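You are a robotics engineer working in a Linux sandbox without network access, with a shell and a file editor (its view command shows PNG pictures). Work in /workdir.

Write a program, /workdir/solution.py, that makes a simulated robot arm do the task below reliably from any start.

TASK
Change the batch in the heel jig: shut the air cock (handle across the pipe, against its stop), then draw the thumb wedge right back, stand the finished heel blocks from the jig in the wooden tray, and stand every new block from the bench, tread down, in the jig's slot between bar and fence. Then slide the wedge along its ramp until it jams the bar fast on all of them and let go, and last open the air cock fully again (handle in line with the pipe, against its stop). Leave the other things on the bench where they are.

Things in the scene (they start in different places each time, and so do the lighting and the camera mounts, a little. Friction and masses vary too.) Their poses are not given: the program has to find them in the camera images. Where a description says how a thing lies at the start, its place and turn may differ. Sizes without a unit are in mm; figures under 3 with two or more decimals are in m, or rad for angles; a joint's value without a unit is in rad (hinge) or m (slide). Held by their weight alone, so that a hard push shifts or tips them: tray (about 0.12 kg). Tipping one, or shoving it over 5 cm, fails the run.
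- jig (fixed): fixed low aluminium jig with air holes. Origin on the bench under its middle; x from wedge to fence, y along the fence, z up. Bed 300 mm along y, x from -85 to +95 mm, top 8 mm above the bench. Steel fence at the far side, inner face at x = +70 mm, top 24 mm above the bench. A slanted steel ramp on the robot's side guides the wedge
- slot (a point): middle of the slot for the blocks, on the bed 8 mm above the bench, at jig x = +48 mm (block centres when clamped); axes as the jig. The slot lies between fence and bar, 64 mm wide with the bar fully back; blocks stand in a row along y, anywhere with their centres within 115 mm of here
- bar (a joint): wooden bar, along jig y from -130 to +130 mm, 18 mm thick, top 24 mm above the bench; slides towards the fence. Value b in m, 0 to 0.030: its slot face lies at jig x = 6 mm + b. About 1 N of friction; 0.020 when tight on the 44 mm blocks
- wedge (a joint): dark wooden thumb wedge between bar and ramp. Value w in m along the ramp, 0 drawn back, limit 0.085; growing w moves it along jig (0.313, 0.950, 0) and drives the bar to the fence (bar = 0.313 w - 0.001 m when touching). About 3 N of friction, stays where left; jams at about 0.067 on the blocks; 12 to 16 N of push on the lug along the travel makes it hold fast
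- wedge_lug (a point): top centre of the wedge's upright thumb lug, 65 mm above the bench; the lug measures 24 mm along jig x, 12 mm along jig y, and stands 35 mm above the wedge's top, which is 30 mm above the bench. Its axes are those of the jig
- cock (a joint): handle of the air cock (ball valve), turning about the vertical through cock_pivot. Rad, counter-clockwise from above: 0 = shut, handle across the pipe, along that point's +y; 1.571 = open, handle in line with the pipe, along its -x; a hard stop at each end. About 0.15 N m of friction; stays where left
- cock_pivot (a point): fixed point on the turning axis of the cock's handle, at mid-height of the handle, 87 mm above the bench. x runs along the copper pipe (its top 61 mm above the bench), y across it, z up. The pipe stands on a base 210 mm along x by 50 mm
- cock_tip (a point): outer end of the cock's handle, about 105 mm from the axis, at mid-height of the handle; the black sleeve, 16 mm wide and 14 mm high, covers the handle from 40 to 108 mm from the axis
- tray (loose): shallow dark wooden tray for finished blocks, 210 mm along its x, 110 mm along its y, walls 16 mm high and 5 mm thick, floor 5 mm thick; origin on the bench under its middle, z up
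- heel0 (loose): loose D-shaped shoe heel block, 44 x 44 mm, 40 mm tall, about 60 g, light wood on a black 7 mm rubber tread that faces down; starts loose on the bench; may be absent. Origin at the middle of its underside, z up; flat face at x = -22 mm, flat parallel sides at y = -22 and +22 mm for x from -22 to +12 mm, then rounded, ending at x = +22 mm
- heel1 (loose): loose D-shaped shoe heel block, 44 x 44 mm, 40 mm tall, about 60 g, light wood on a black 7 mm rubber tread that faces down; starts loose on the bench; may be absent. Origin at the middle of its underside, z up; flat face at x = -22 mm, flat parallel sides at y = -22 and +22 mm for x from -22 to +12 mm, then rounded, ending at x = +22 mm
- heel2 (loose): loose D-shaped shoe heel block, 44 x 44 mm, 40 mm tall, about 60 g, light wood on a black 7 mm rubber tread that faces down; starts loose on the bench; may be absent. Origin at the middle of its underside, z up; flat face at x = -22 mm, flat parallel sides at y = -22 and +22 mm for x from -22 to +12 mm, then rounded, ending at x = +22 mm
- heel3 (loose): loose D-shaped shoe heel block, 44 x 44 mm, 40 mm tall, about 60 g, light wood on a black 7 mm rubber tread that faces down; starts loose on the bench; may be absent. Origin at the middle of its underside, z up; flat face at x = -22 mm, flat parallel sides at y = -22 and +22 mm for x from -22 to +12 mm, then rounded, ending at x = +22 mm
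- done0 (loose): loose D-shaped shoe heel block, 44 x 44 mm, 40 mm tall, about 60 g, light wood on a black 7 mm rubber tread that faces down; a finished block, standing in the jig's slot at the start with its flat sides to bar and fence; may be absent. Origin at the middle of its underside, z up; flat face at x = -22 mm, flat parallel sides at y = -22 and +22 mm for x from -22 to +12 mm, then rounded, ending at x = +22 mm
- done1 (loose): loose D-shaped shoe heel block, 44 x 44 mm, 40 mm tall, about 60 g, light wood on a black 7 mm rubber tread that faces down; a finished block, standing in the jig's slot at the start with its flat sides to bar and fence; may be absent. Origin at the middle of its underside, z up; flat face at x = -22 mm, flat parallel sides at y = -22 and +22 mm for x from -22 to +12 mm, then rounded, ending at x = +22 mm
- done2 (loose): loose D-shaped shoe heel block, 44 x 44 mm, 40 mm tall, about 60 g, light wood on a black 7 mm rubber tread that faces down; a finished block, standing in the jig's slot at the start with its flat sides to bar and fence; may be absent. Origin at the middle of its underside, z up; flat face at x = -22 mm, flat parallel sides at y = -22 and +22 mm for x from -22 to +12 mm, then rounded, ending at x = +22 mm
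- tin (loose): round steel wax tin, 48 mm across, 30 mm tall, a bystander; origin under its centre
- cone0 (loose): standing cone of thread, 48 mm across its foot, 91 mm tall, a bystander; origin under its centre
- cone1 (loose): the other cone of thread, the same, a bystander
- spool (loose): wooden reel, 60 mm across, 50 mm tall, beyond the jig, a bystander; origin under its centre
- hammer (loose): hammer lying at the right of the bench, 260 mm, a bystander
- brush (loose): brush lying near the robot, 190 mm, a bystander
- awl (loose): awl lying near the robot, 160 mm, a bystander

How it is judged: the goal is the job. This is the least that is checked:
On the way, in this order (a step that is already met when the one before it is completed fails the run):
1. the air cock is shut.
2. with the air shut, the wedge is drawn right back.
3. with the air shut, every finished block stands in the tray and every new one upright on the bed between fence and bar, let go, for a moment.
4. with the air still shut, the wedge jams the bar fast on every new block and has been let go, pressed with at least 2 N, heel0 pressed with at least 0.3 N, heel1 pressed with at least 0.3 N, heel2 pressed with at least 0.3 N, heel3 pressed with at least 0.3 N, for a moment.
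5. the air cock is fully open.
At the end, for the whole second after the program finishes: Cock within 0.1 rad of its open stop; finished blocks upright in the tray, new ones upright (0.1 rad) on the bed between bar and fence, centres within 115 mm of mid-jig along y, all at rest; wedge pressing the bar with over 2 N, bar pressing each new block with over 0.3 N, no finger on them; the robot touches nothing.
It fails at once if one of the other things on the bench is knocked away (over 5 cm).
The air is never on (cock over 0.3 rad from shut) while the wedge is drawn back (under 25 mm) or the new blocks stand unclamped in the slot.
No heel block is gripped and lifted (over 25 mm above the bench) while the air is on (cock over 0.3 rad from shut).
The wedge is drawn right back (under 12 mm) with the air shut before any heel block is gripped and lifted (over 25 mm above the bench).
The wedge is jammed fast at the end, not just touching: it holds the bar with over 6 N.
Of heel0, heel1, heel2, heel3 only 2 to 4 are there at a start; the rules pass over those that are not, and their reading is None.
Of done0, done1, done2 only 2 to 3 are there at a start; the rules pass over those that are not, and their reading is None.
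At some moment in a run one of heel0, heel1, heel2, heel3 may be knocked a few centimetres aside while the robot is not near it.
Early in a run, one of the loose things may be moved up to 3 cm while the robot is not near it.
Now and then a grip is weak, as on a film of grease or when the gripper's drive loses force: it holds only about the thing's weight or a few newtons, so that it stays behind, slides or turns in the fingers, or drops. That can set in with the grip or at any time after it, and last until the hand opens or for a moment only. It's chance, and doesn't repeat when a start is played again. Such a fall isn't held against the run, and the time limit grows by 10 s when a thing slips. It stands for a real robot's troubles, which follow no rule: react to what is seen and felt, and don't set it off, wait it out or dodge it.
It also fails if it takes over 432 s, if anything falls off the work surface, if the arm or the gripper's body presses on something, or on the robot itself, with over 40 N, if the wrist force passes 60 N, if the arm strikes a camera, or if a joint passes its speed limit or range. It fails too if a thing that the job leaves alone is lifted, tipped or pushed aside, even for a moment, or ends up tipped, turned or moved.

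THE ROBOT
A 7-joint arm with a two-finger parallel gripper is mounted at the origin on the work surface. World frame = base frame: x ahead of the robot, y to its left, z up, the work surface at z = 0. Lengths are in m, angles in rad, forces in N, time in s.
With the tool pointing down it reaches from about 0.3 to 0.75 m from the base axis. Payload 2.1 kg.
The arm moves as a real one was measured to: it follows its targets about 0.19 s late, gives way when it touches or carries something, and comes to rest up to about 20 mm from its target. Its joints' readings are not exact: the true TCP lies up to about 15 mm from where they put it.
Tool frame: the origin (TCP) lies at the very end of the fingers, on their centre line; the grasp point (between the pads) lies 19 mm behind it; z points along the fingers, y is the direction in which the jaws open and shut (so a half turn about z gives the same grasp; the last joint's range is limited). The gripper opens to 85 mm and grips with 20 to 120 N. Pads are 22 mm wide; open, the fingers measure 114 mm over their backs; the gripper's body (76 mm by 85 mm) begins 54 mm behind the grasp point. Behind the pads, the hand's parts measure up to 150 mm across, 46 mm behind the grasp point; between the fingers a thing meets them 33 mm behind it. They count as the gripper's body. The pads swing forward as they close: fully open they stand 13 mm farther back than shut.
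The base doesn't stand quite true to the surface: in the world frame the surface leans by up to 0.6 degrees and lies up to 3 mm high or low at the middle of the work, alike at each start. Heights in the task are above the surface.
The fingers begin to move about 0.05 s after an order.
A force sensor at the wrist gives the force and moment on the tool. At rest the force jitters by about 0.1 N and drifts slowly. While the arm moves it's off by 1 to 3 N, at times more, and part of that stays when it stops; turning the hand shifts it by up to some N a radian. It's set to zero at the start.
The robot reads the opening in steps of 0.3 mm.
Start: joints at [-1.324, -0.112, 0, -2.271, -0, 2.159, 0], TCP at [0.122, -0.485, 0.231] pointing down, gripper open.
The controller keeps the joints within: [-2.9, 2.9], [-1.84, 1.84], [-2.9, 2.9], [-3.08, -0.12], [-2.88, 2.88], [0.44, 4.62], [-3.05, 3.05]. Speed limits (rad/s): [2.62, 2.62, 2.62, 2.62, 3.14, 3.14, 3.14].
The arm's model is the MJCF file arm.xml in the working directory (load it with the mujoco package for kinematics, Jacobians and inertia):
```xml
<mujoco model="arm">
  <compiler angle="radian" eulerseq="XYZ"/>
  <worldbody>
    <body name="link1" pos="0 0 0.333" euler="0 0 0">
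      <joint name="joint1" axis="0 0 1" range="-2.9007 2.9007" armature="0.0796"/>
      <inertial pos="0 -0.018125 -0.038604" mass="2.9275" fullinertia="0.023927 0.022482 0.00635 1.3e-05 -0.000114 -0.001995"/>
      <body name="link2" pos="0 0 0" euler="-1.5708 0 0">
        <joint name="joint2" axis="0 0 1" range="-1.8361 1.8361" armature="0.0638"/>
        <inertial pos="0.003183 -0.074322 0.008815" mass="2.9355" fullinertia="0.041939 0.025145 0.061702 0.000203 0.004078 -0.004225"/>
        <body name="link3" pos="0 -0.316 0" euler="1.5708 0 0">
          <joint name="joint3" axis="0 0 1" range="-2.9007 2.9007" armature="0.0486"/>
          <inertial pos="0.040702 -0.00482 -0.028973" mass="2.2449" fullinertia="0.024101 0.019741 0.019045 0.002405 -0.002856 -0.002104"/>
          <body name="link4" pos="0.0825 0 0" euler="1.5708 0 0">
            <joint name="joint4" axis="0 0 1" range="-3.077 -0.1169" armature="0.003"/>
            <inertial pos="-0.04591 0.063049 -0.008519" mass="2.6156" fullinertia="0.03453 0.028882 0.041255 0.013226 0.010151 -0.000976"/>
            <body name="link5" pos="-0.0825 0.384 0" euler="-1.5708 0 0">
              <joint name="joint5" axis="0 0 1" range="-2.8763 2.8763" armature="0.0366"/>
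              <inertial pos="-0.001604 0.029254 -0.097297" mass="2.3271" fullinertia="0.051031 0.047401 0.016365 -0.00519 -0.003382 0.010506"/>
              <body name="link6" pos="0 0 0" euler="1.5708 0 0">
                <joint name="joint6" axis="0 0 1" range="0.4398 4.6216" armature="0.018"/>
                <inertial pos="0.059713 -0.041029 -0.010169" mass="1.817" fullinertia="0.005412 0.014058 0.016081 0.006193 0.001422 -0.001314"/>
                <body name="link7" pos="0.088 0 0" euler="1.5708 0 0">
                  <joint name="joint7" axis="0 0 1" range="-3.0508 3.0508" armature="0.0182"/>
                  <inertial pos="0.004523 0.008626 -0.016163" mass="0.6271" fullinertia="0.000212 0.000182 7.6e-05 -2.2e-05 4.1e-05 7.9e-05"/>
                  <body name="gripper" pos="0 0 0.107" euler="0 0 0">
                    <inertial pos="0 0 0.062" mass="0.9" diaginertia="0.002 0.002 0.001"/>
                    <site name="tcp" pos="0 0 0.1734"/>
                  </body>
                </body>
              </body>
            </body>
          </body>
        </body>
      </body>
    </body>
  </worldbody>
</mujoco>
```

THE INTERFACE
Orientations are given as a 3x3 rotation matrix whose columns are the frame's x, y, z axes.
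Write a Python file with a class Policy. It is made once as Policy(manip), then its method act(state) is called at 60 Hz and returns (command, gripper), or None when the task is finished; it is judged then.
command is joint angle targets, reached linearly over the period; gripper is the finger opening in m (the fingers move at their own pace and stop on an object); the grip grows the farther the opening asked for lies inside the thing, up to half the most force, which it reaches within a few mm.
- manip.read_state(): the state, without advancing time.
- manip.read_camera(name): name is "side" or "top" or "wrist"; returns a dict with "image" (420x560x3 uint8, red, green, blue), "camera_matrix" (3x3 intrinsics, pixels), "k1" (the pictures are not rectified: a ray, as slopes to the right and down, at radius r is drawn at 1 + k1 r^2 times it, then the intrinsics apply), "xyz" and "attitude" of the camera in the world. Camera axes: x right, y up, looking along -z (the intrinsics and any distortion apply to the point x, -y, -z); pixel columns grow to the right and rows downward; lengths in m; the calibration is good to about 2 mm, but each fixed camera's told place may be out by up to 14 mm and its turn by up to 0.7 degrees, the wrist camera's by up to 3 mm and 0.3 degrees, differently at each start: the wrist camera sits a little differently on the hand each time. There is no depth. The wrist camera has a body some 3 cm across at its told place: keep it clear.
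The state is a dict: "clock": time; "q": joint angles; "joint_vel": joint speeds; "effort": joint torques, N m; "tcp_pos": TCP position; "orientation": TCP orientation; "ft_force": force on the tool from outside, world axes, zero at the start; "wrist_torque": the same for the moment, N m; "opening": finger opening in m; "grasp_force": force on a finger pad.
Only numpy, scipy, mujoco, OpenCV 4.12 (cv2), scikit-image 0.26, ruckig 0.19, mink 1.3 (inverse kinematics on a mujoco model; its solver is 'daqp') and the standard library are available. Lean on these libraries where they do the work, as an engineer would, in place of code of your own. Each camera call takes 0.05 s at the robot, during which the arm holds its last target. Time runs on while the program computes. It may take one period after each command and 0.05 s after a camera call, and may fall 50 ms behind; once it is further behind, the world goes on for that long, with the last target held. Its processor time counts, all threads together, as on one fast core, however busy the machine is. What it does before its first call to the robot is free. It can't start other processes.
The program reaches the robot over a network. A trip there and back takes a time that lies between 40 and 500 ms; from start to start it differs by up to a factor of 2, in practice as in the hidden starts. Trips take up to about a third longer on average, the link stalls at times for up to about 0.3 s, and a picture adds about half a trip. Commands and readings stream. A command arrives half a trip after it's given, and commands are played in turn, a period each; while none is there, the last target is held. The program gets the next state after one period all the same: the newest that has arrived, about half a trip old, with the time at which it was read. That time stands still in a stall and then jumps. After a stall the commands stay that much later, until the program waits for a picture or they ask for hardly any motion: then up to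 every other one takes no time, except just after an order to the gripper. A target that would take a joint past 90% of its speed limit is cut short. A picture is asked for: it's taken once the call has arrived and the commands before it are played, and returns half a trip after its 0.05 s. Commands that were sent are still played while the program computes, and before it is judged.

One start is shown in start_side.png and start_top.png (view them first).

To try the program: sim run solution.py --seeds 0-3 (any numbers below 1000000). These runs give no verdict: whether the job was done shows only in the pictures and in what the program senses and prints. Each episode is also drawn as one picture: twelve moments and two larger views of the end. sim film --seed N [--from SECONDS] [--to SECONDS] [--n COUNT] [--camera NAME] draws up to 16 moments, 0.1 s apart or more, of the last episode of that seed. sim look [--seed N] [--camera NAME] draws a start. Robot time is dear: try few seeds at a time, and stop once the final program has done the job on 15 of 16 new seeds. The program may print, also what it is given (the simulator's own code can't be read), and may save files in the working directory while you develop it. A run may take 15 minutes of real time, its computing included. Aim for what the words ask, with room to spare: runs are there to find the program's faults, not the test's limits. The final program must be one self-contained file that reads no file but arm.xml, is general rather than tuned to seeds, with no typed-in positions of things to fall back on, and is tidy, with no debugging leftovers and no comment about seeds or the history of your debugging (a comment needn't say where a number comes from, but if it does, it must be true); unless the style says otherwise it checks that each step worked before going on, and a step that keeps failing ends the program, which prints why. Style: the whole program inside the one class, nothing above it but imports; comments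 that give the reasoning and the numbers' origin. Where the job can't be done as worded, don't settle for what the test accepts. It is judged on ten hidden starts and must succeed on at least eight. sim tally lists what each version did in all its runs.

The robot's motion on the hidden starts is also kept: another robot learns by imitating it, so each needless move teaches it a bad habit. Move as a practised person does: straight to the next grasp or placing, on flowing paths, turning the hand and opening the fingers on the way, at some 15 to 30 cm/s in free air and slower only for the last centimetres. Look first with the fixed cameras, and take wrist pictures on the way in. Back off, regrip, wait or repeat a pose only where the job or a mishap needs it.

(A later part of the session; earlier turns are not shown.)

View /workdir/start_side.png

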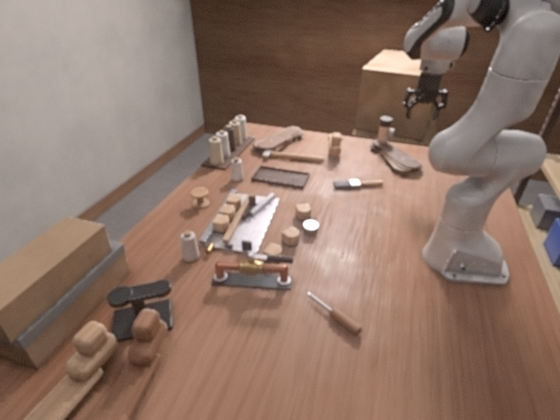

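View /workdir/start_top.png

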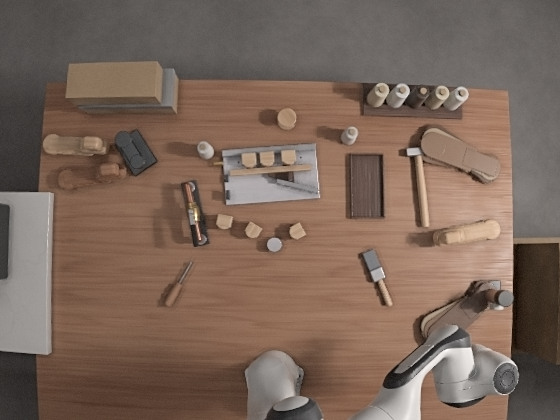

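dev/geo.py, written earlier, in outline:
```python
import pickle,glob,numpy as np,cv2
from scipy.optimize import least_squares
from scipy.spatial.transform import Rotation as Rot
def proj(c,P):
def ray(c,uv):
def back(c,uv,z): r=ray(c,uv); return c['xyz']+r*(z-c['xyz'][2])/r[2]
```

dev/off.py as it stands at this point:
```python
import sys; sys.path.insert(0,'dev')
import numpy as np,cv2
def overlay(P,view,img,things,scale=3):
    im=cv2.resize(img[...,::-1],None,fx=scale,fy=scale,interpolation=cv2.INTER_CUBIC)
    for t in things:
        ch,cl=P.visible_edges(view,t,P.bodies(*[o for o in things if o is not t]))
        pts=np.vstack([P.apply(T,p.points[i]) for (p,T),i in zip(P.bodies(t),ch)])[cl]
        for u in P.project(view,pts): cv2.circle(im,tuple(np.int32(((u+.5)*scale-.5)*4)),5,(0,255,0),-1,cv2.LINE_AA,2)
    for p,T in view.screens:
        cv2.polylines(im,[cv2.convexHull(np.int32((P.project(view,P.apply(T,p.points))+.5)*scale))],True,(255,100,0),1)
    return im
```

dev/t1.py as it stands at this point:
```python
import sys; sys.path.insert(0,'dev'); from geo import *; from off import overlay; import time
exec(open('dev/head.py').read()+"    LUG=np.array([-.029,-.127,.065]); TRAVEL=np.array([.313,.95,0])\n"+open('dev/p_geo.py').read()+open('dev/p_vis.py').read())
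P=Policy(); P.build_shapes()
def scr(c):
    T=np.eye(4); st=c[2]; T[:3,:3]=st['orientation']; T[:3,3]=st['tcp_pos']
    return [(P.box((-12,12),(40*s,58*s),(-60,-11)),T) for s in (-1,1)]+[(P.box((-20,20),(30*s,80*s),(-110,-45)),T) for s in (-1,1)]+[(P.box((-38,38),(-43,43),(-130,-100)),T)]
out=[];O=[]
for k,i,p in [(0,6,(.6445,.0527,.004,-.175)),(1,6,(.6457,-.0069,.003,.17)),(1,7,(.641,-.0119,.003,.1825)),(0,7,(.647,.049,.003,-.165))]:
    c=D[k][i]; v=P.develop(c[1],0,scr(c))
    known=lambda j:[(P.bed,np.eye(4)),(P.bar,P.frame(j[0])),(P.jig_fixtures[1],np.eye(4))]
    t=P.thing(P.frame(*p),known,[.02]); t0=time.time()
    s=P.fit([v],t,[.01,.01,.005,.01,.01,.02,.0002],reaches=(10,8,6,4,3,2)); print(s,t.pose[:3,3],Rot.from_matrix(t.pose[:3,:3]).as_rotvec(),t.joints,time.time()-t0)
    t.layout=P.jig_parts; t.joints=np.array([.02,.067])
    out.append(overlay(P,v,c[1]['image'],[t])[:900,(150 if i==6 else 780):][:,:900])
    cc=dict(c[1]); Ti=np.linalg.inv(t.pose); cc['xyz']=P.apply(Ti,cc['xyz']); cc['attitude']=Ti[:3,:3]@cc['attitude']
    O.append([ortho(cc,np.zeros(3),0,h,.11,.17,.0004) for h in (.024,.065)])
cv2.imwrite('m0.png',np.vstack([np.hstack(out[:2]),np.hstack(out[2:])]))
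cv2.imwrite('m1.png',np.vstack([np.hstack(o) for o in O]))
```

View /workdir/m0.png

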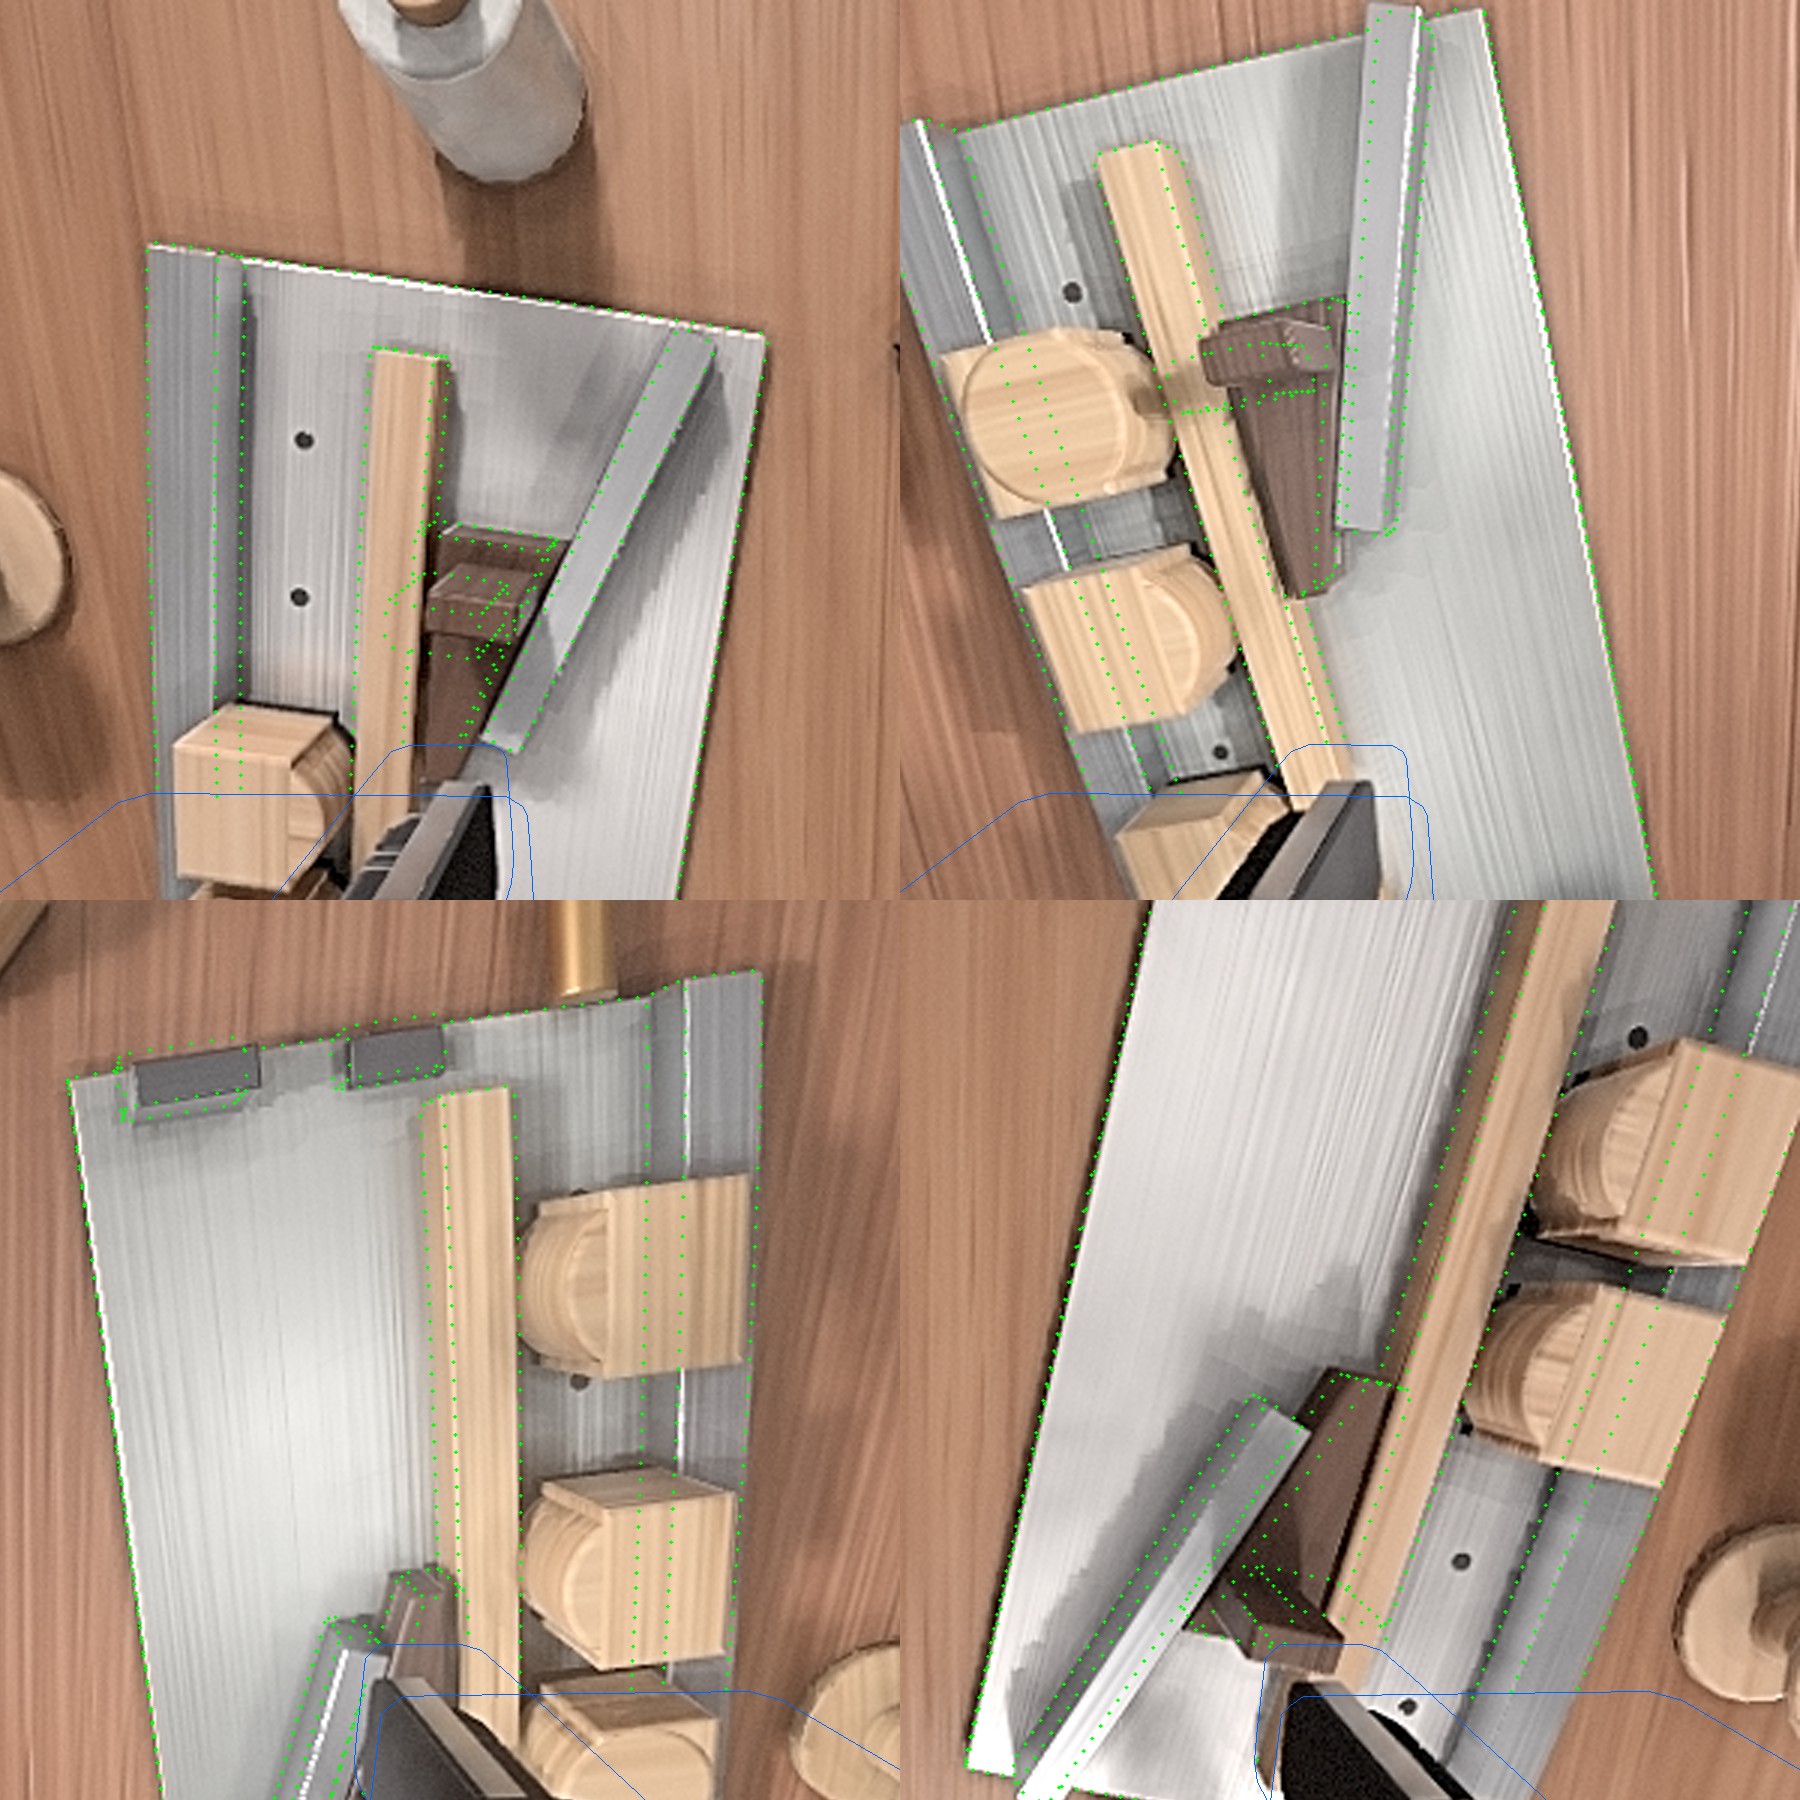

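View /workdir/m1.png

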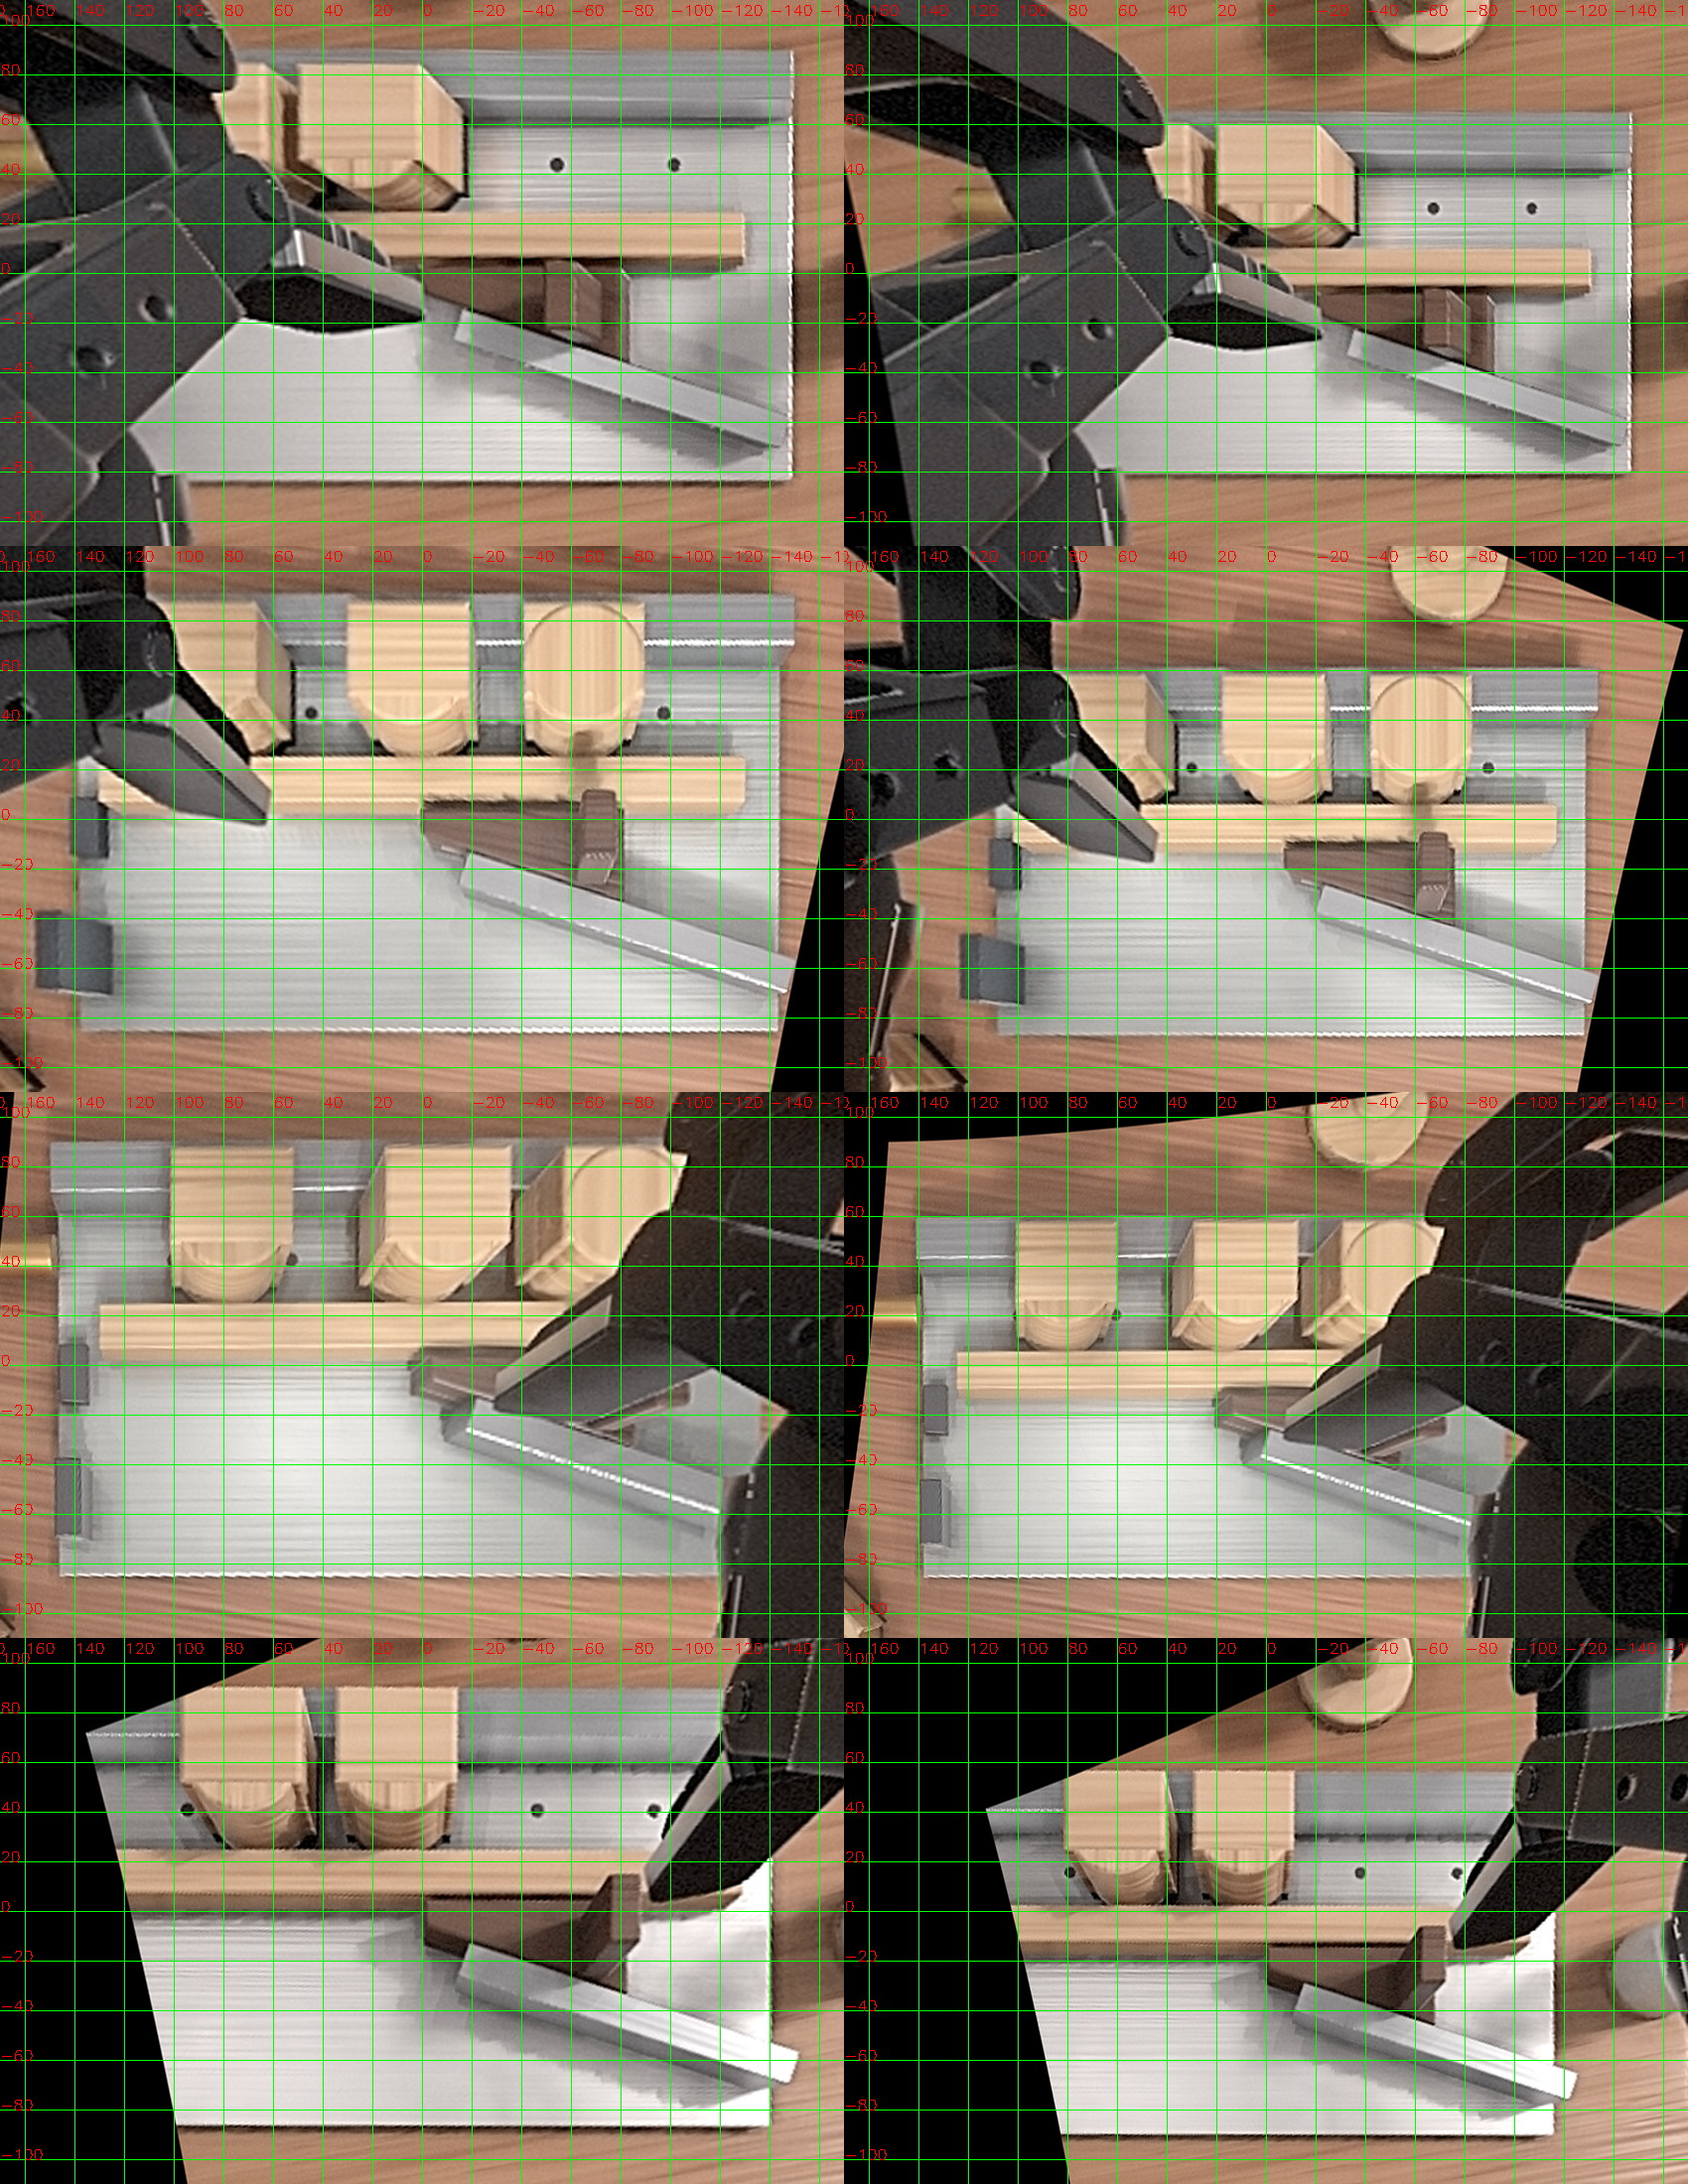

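```bash
cd /workdir; ls pics | wc -l; cat > dev/t2.py <<'EOF'
import sys; sys.path.insert(0,'dev'); from geo import *; from off import overlay; import time
exec(open('dev/head.py').read()+"    LUG=np.array([-.039,-.130,.065]); TRAVEL=np.array([.313,.95,0])\n"+open('dev/p_geo.py').read()+open('dev/p_vis.py').read())
P=Policy(); P.build_shapes()
n,c,st,_=D[0][2]; T=np.eye(4); T[:3,:3]=st['orientation']; T[:3,3]=st['tcp_pos']
pads=[P.box((-11,11),(42.6*s,49.5*s),(-45,-13)) for s in (-1,1)]
for p in pads:
    k=p.points[:,2]>-.04
    p.points,p.along,p.normals=p.points[k],p.along[k],p.normals[k]
out=[];X=[]
for i in range(51,71):
    cc=dict(c); cc['image']=cv2.imread(f'pics/look_{i}.png')[...,::-1].copy(); v=P.develop(cc,0,[])
    t=P.thing(T.copy(),pads); s=P.fit([v],t,[.002]*3+[1e-5]*3,reaches=(8,6,4,3,2)); x=(np.linalg.inv(T)@t.pose)[:3,3]*1000; X.append(x); print(i,round(s,2),x)
    im=overlay(P,v,cc['image'],[t],4); out.append(np.hstack([im[980:1380,620:920],im[980:1380,1500:1800]]))
print(np.mean(X,0),np.std(X,0))
cv2.imwrite('m0.png',np.vstack([np.hstack(out[i*3:i*3+3]) for i in range(3)]))
EOF
python dev/t2.py
```

View /workdir/m0.png

```text
72
51 0.53 [ 0.3967 -0.4655 -0.3772]
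52 0.58 [ 0.2595  1.5796 -0.0894]
53 0.57 [ 0.8923  0.1652 -0.2794]
54 0.57 [-0.446 -0.323 -0.251]
55 0.75 [-0.3023  0.1295  0.1992]
56 0.85 [-1.585  -0.3165 -0.5702]
57 0.49 [-0.1973 -0.8364 -0.0355]
58 0.64 [-0.3136  0.4765 -0.473 ]
59 0.55 [ 0.3762  0.8526 -0.5903]
60 0.54 [ 0.2542 -0.6214 -0.631 ]
61 0.71 [ 1.3594  1.8217 -0.0707]
62 0.69 [ 1.1204 -0.399  -0.476 ]
63 0.48 [-0.6426  0.6989 -0.1855]
64 0.6 [ 0.3532 -0.8186 -0.4509]
65 0.67 [-0.221  -0.0277 -0.2412]
66 0.43 [-0.4778  1.7632 -0.1063]
67 0.34 [ 0.5801  0.6114 -0.1147]
68 0.49 [-1.4411  0.5062  0.0223]
69 0.49 [ 1.2783  0.6864 -0.3763]
70 0.63 [ 0.4588  1.2695 -0.5293]
[ 0.0851  0.3376 -0.2813] [0.781  0.8117 0.2257]
```

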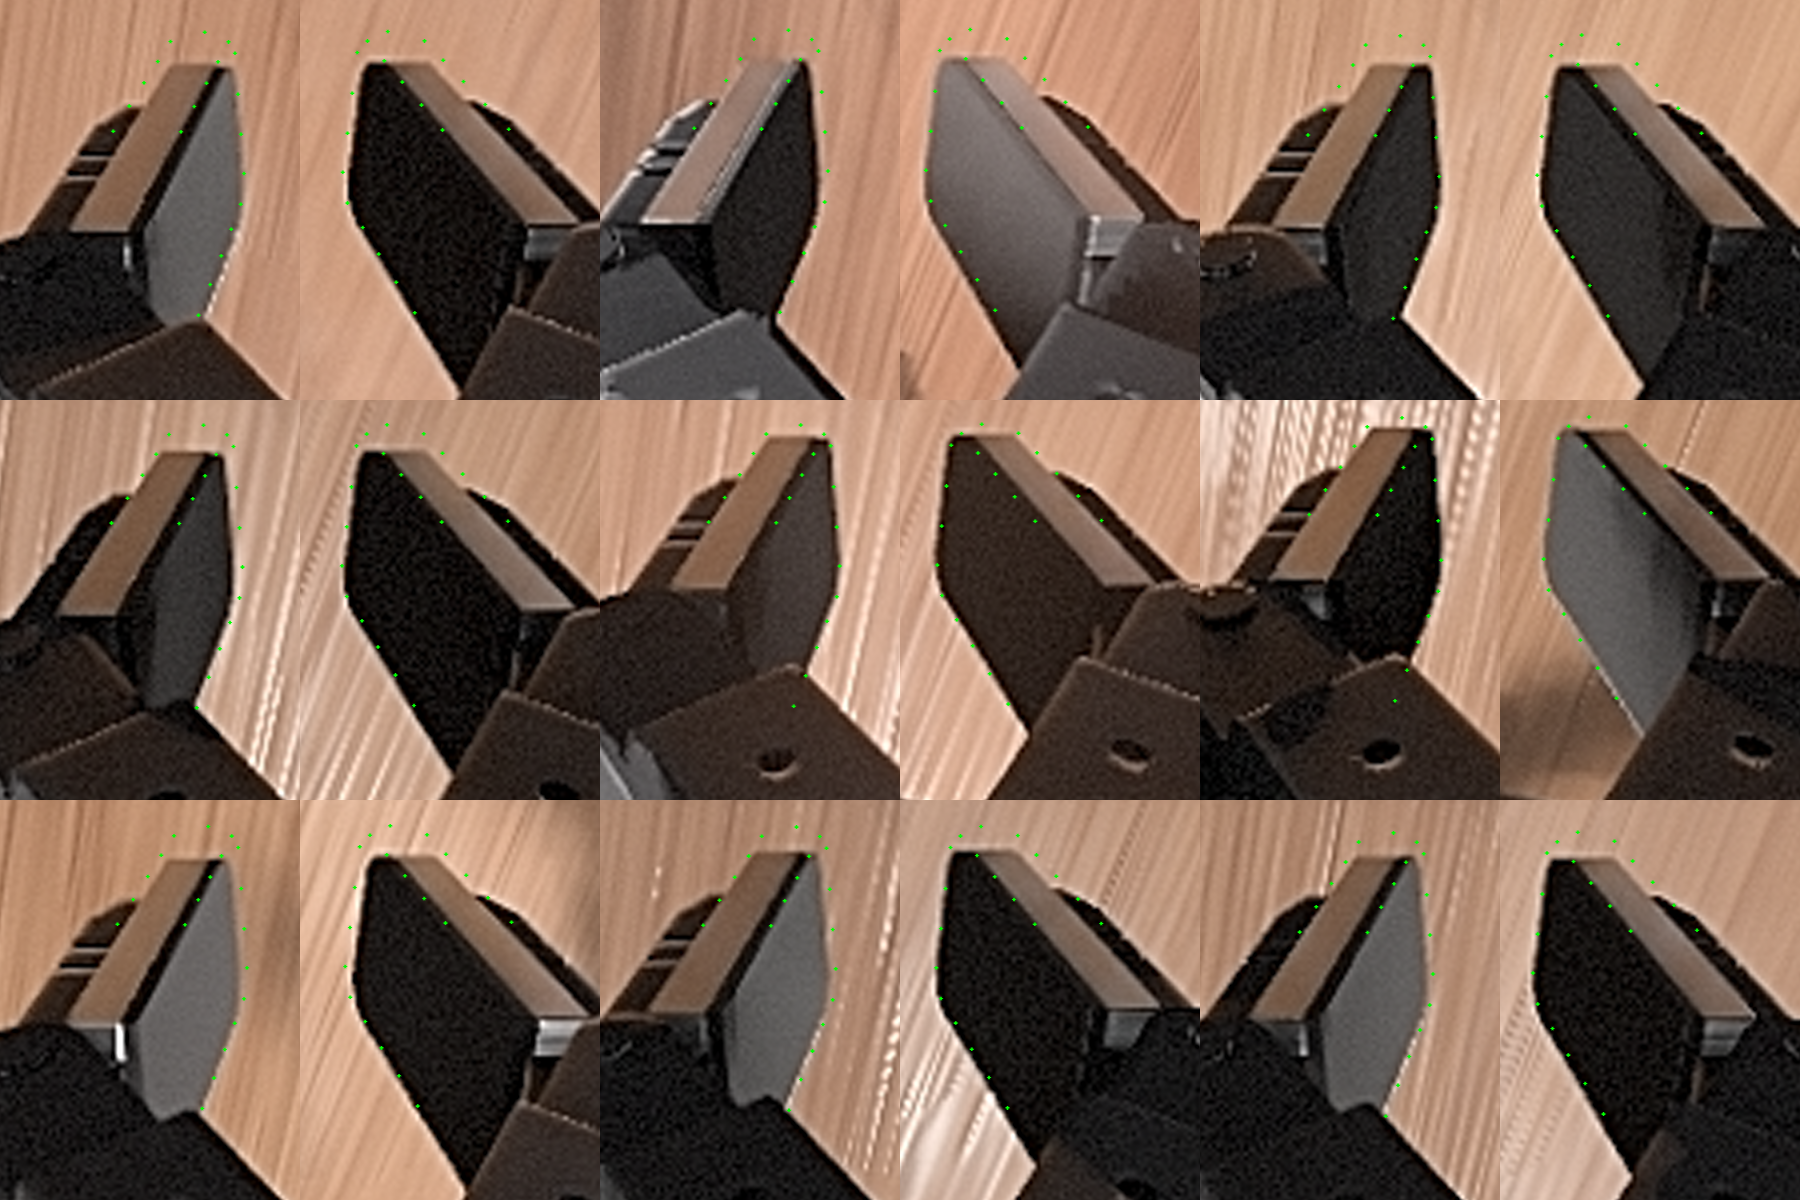

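```bash
cd /workdir; cat > dev/t2.py <<'EOF'
import sys; sys.path.insert(0,'dev'); from geo import *; from off import overlay; import time
exec(open('dev/head.py').read()+"    LUG=np.array([-.039,-.130,.065]); TRAVEL=np.array([.313,.95,0])\n"+open('dev/p_geo.py').read()+open('dev/p_vis.py').read())
P=Policy(); P.build_shapes()
n,c,st,_=D[0][2]; T=np.eye(4); T[:3,:3]=st['orientation']; T[:3,3]=st['tcp_pos']
V=[]
for i in range(51,71):
    cc=dict(c); cc['image']=cv2.imread(f'pics/look_{i}.png')[...,::-1].copy(); V.append((cc,P.develop(cc,0,[])))
for hw,th in [(9.5,7),(10,7),(10.5,7),(11,7),(11,8),(10.5,6.5),(10.5,7.5)]:
  pads=[P.solid([(x,s*y,z) for x in (-hw,hw) for y in (42.6,42.6+th) for z in (-45,-13)],.002) for s in (-1,1)]
  for p in pads:
    k=p.points[:,2]>-.04
    p.points,p.along,p.normals=p.points[k],p.along[k],p.normals[k]
  out=[];X=[]
  for cc,v in V:
    t=P.thing(T.copy(),pads); s=P.fit([v],t,[.004]*3+[1e-5]*3,reaches=(12,10,8,6,4,3,2)); x=(np.linalg.inv(T)@t.pose)[:3,3]*1000; X.append(np.r_[s,x])
    im=overlay(P,v,cc['image'],[t],4); out.append(np.hstack([im[980:1380,620:920],im[980:1380,1500:1800]]))
  print(hw,th,np.mean(X,0),np.std(X,0),np.min(X,0)[0])
print(np.array(X))
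cv2.imwrite('m0.png',np.vstack([np.hstack(out[i*3:i*3+3]) for i in range(3)]))
EOF
python dev/t2.py
```

View /workdir/m0.png

```text
9.5 7 [ 0.6327 -0.1208  0.3354 -2.4218] [0.0628 1.2329 1.0623 1.1907] 0.4928460937853043
10 7 [ 0.7211  0.5121  0.4071 -2.4506] [0.0434 1.1832 1.0739 1.1978] 0.6346096330537245
10.5 7 [ 0.7209  0.5574  0.3974 -2.3821] [0.0519 1.2583 1.0446 1.1808] 0.56376268943915
11 7 [ 0.6728  0.4257  0.3926 -2.2222] [0.0533 1.1239 1.0696 1.0609] 0.5408313130292127
11 8 [ 0.6653  0.2158  0.4072 -2.3785] [0.0391 1.1226 1.0745 0.9587] 0.5476847536585949
10.5 6.5 [ 0.7346  0.426   0.4541 -2.3665] [0.0322 1.279  1.0669 1.1413] 0.6764312203113849
10.5 7.5 [ 0.6695  0.8191  0.3602 -2.6118] [0.0391 1.2781 1.0812 1.1959] 0.6172694218046261
[[ 0.6257  1.7761 -0.6641 -2.5824]
 [ 0.6907  1.601   2.3065 -2.0772]
 [ 0.6622  2.6108 -0.0963 -1.3589]
 [ 0.672   0.0087  0.1434 -2.9069]
 [ 0.7231 -0.1683  0.1572  0.3705]
 [ 0.6437 -1.3457 -0.3615 -0.8634]
 [ 0.6428  0.1988 -0.5828 -3.7515]
 [ 0.6826  0.274   1.1299 -2.593 ]
 [ 0.6185  0.9685  1.3858 -2.5815]
 [ 0.6928  0.9646 -1.1595 -3.1518]
 [ 0.6198  0.7267  1.5419 -2.4925]
 [ 0.691   2.7174 -0.5447 -0.792 ]
 [ 0.6194 -0.6233  0.519  -3.4221]
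 [ 0.738   0.876  -1.3677 -3.1498]
 [ 0.7108  2.231  -0.7606 -3.2763]
 [ 0.6444 -1.4517  2.4088 -4.8177]
 [ 0.6711  2.5194  0.6606 -3.3201]
 [ 0.6829 -0.9798  0.7227 -3.6812]
 [ 0.6173  2.0738  0.0349 -3.8244]
 [ 0.7419  1.4041  1.73   -1.9639]]
```

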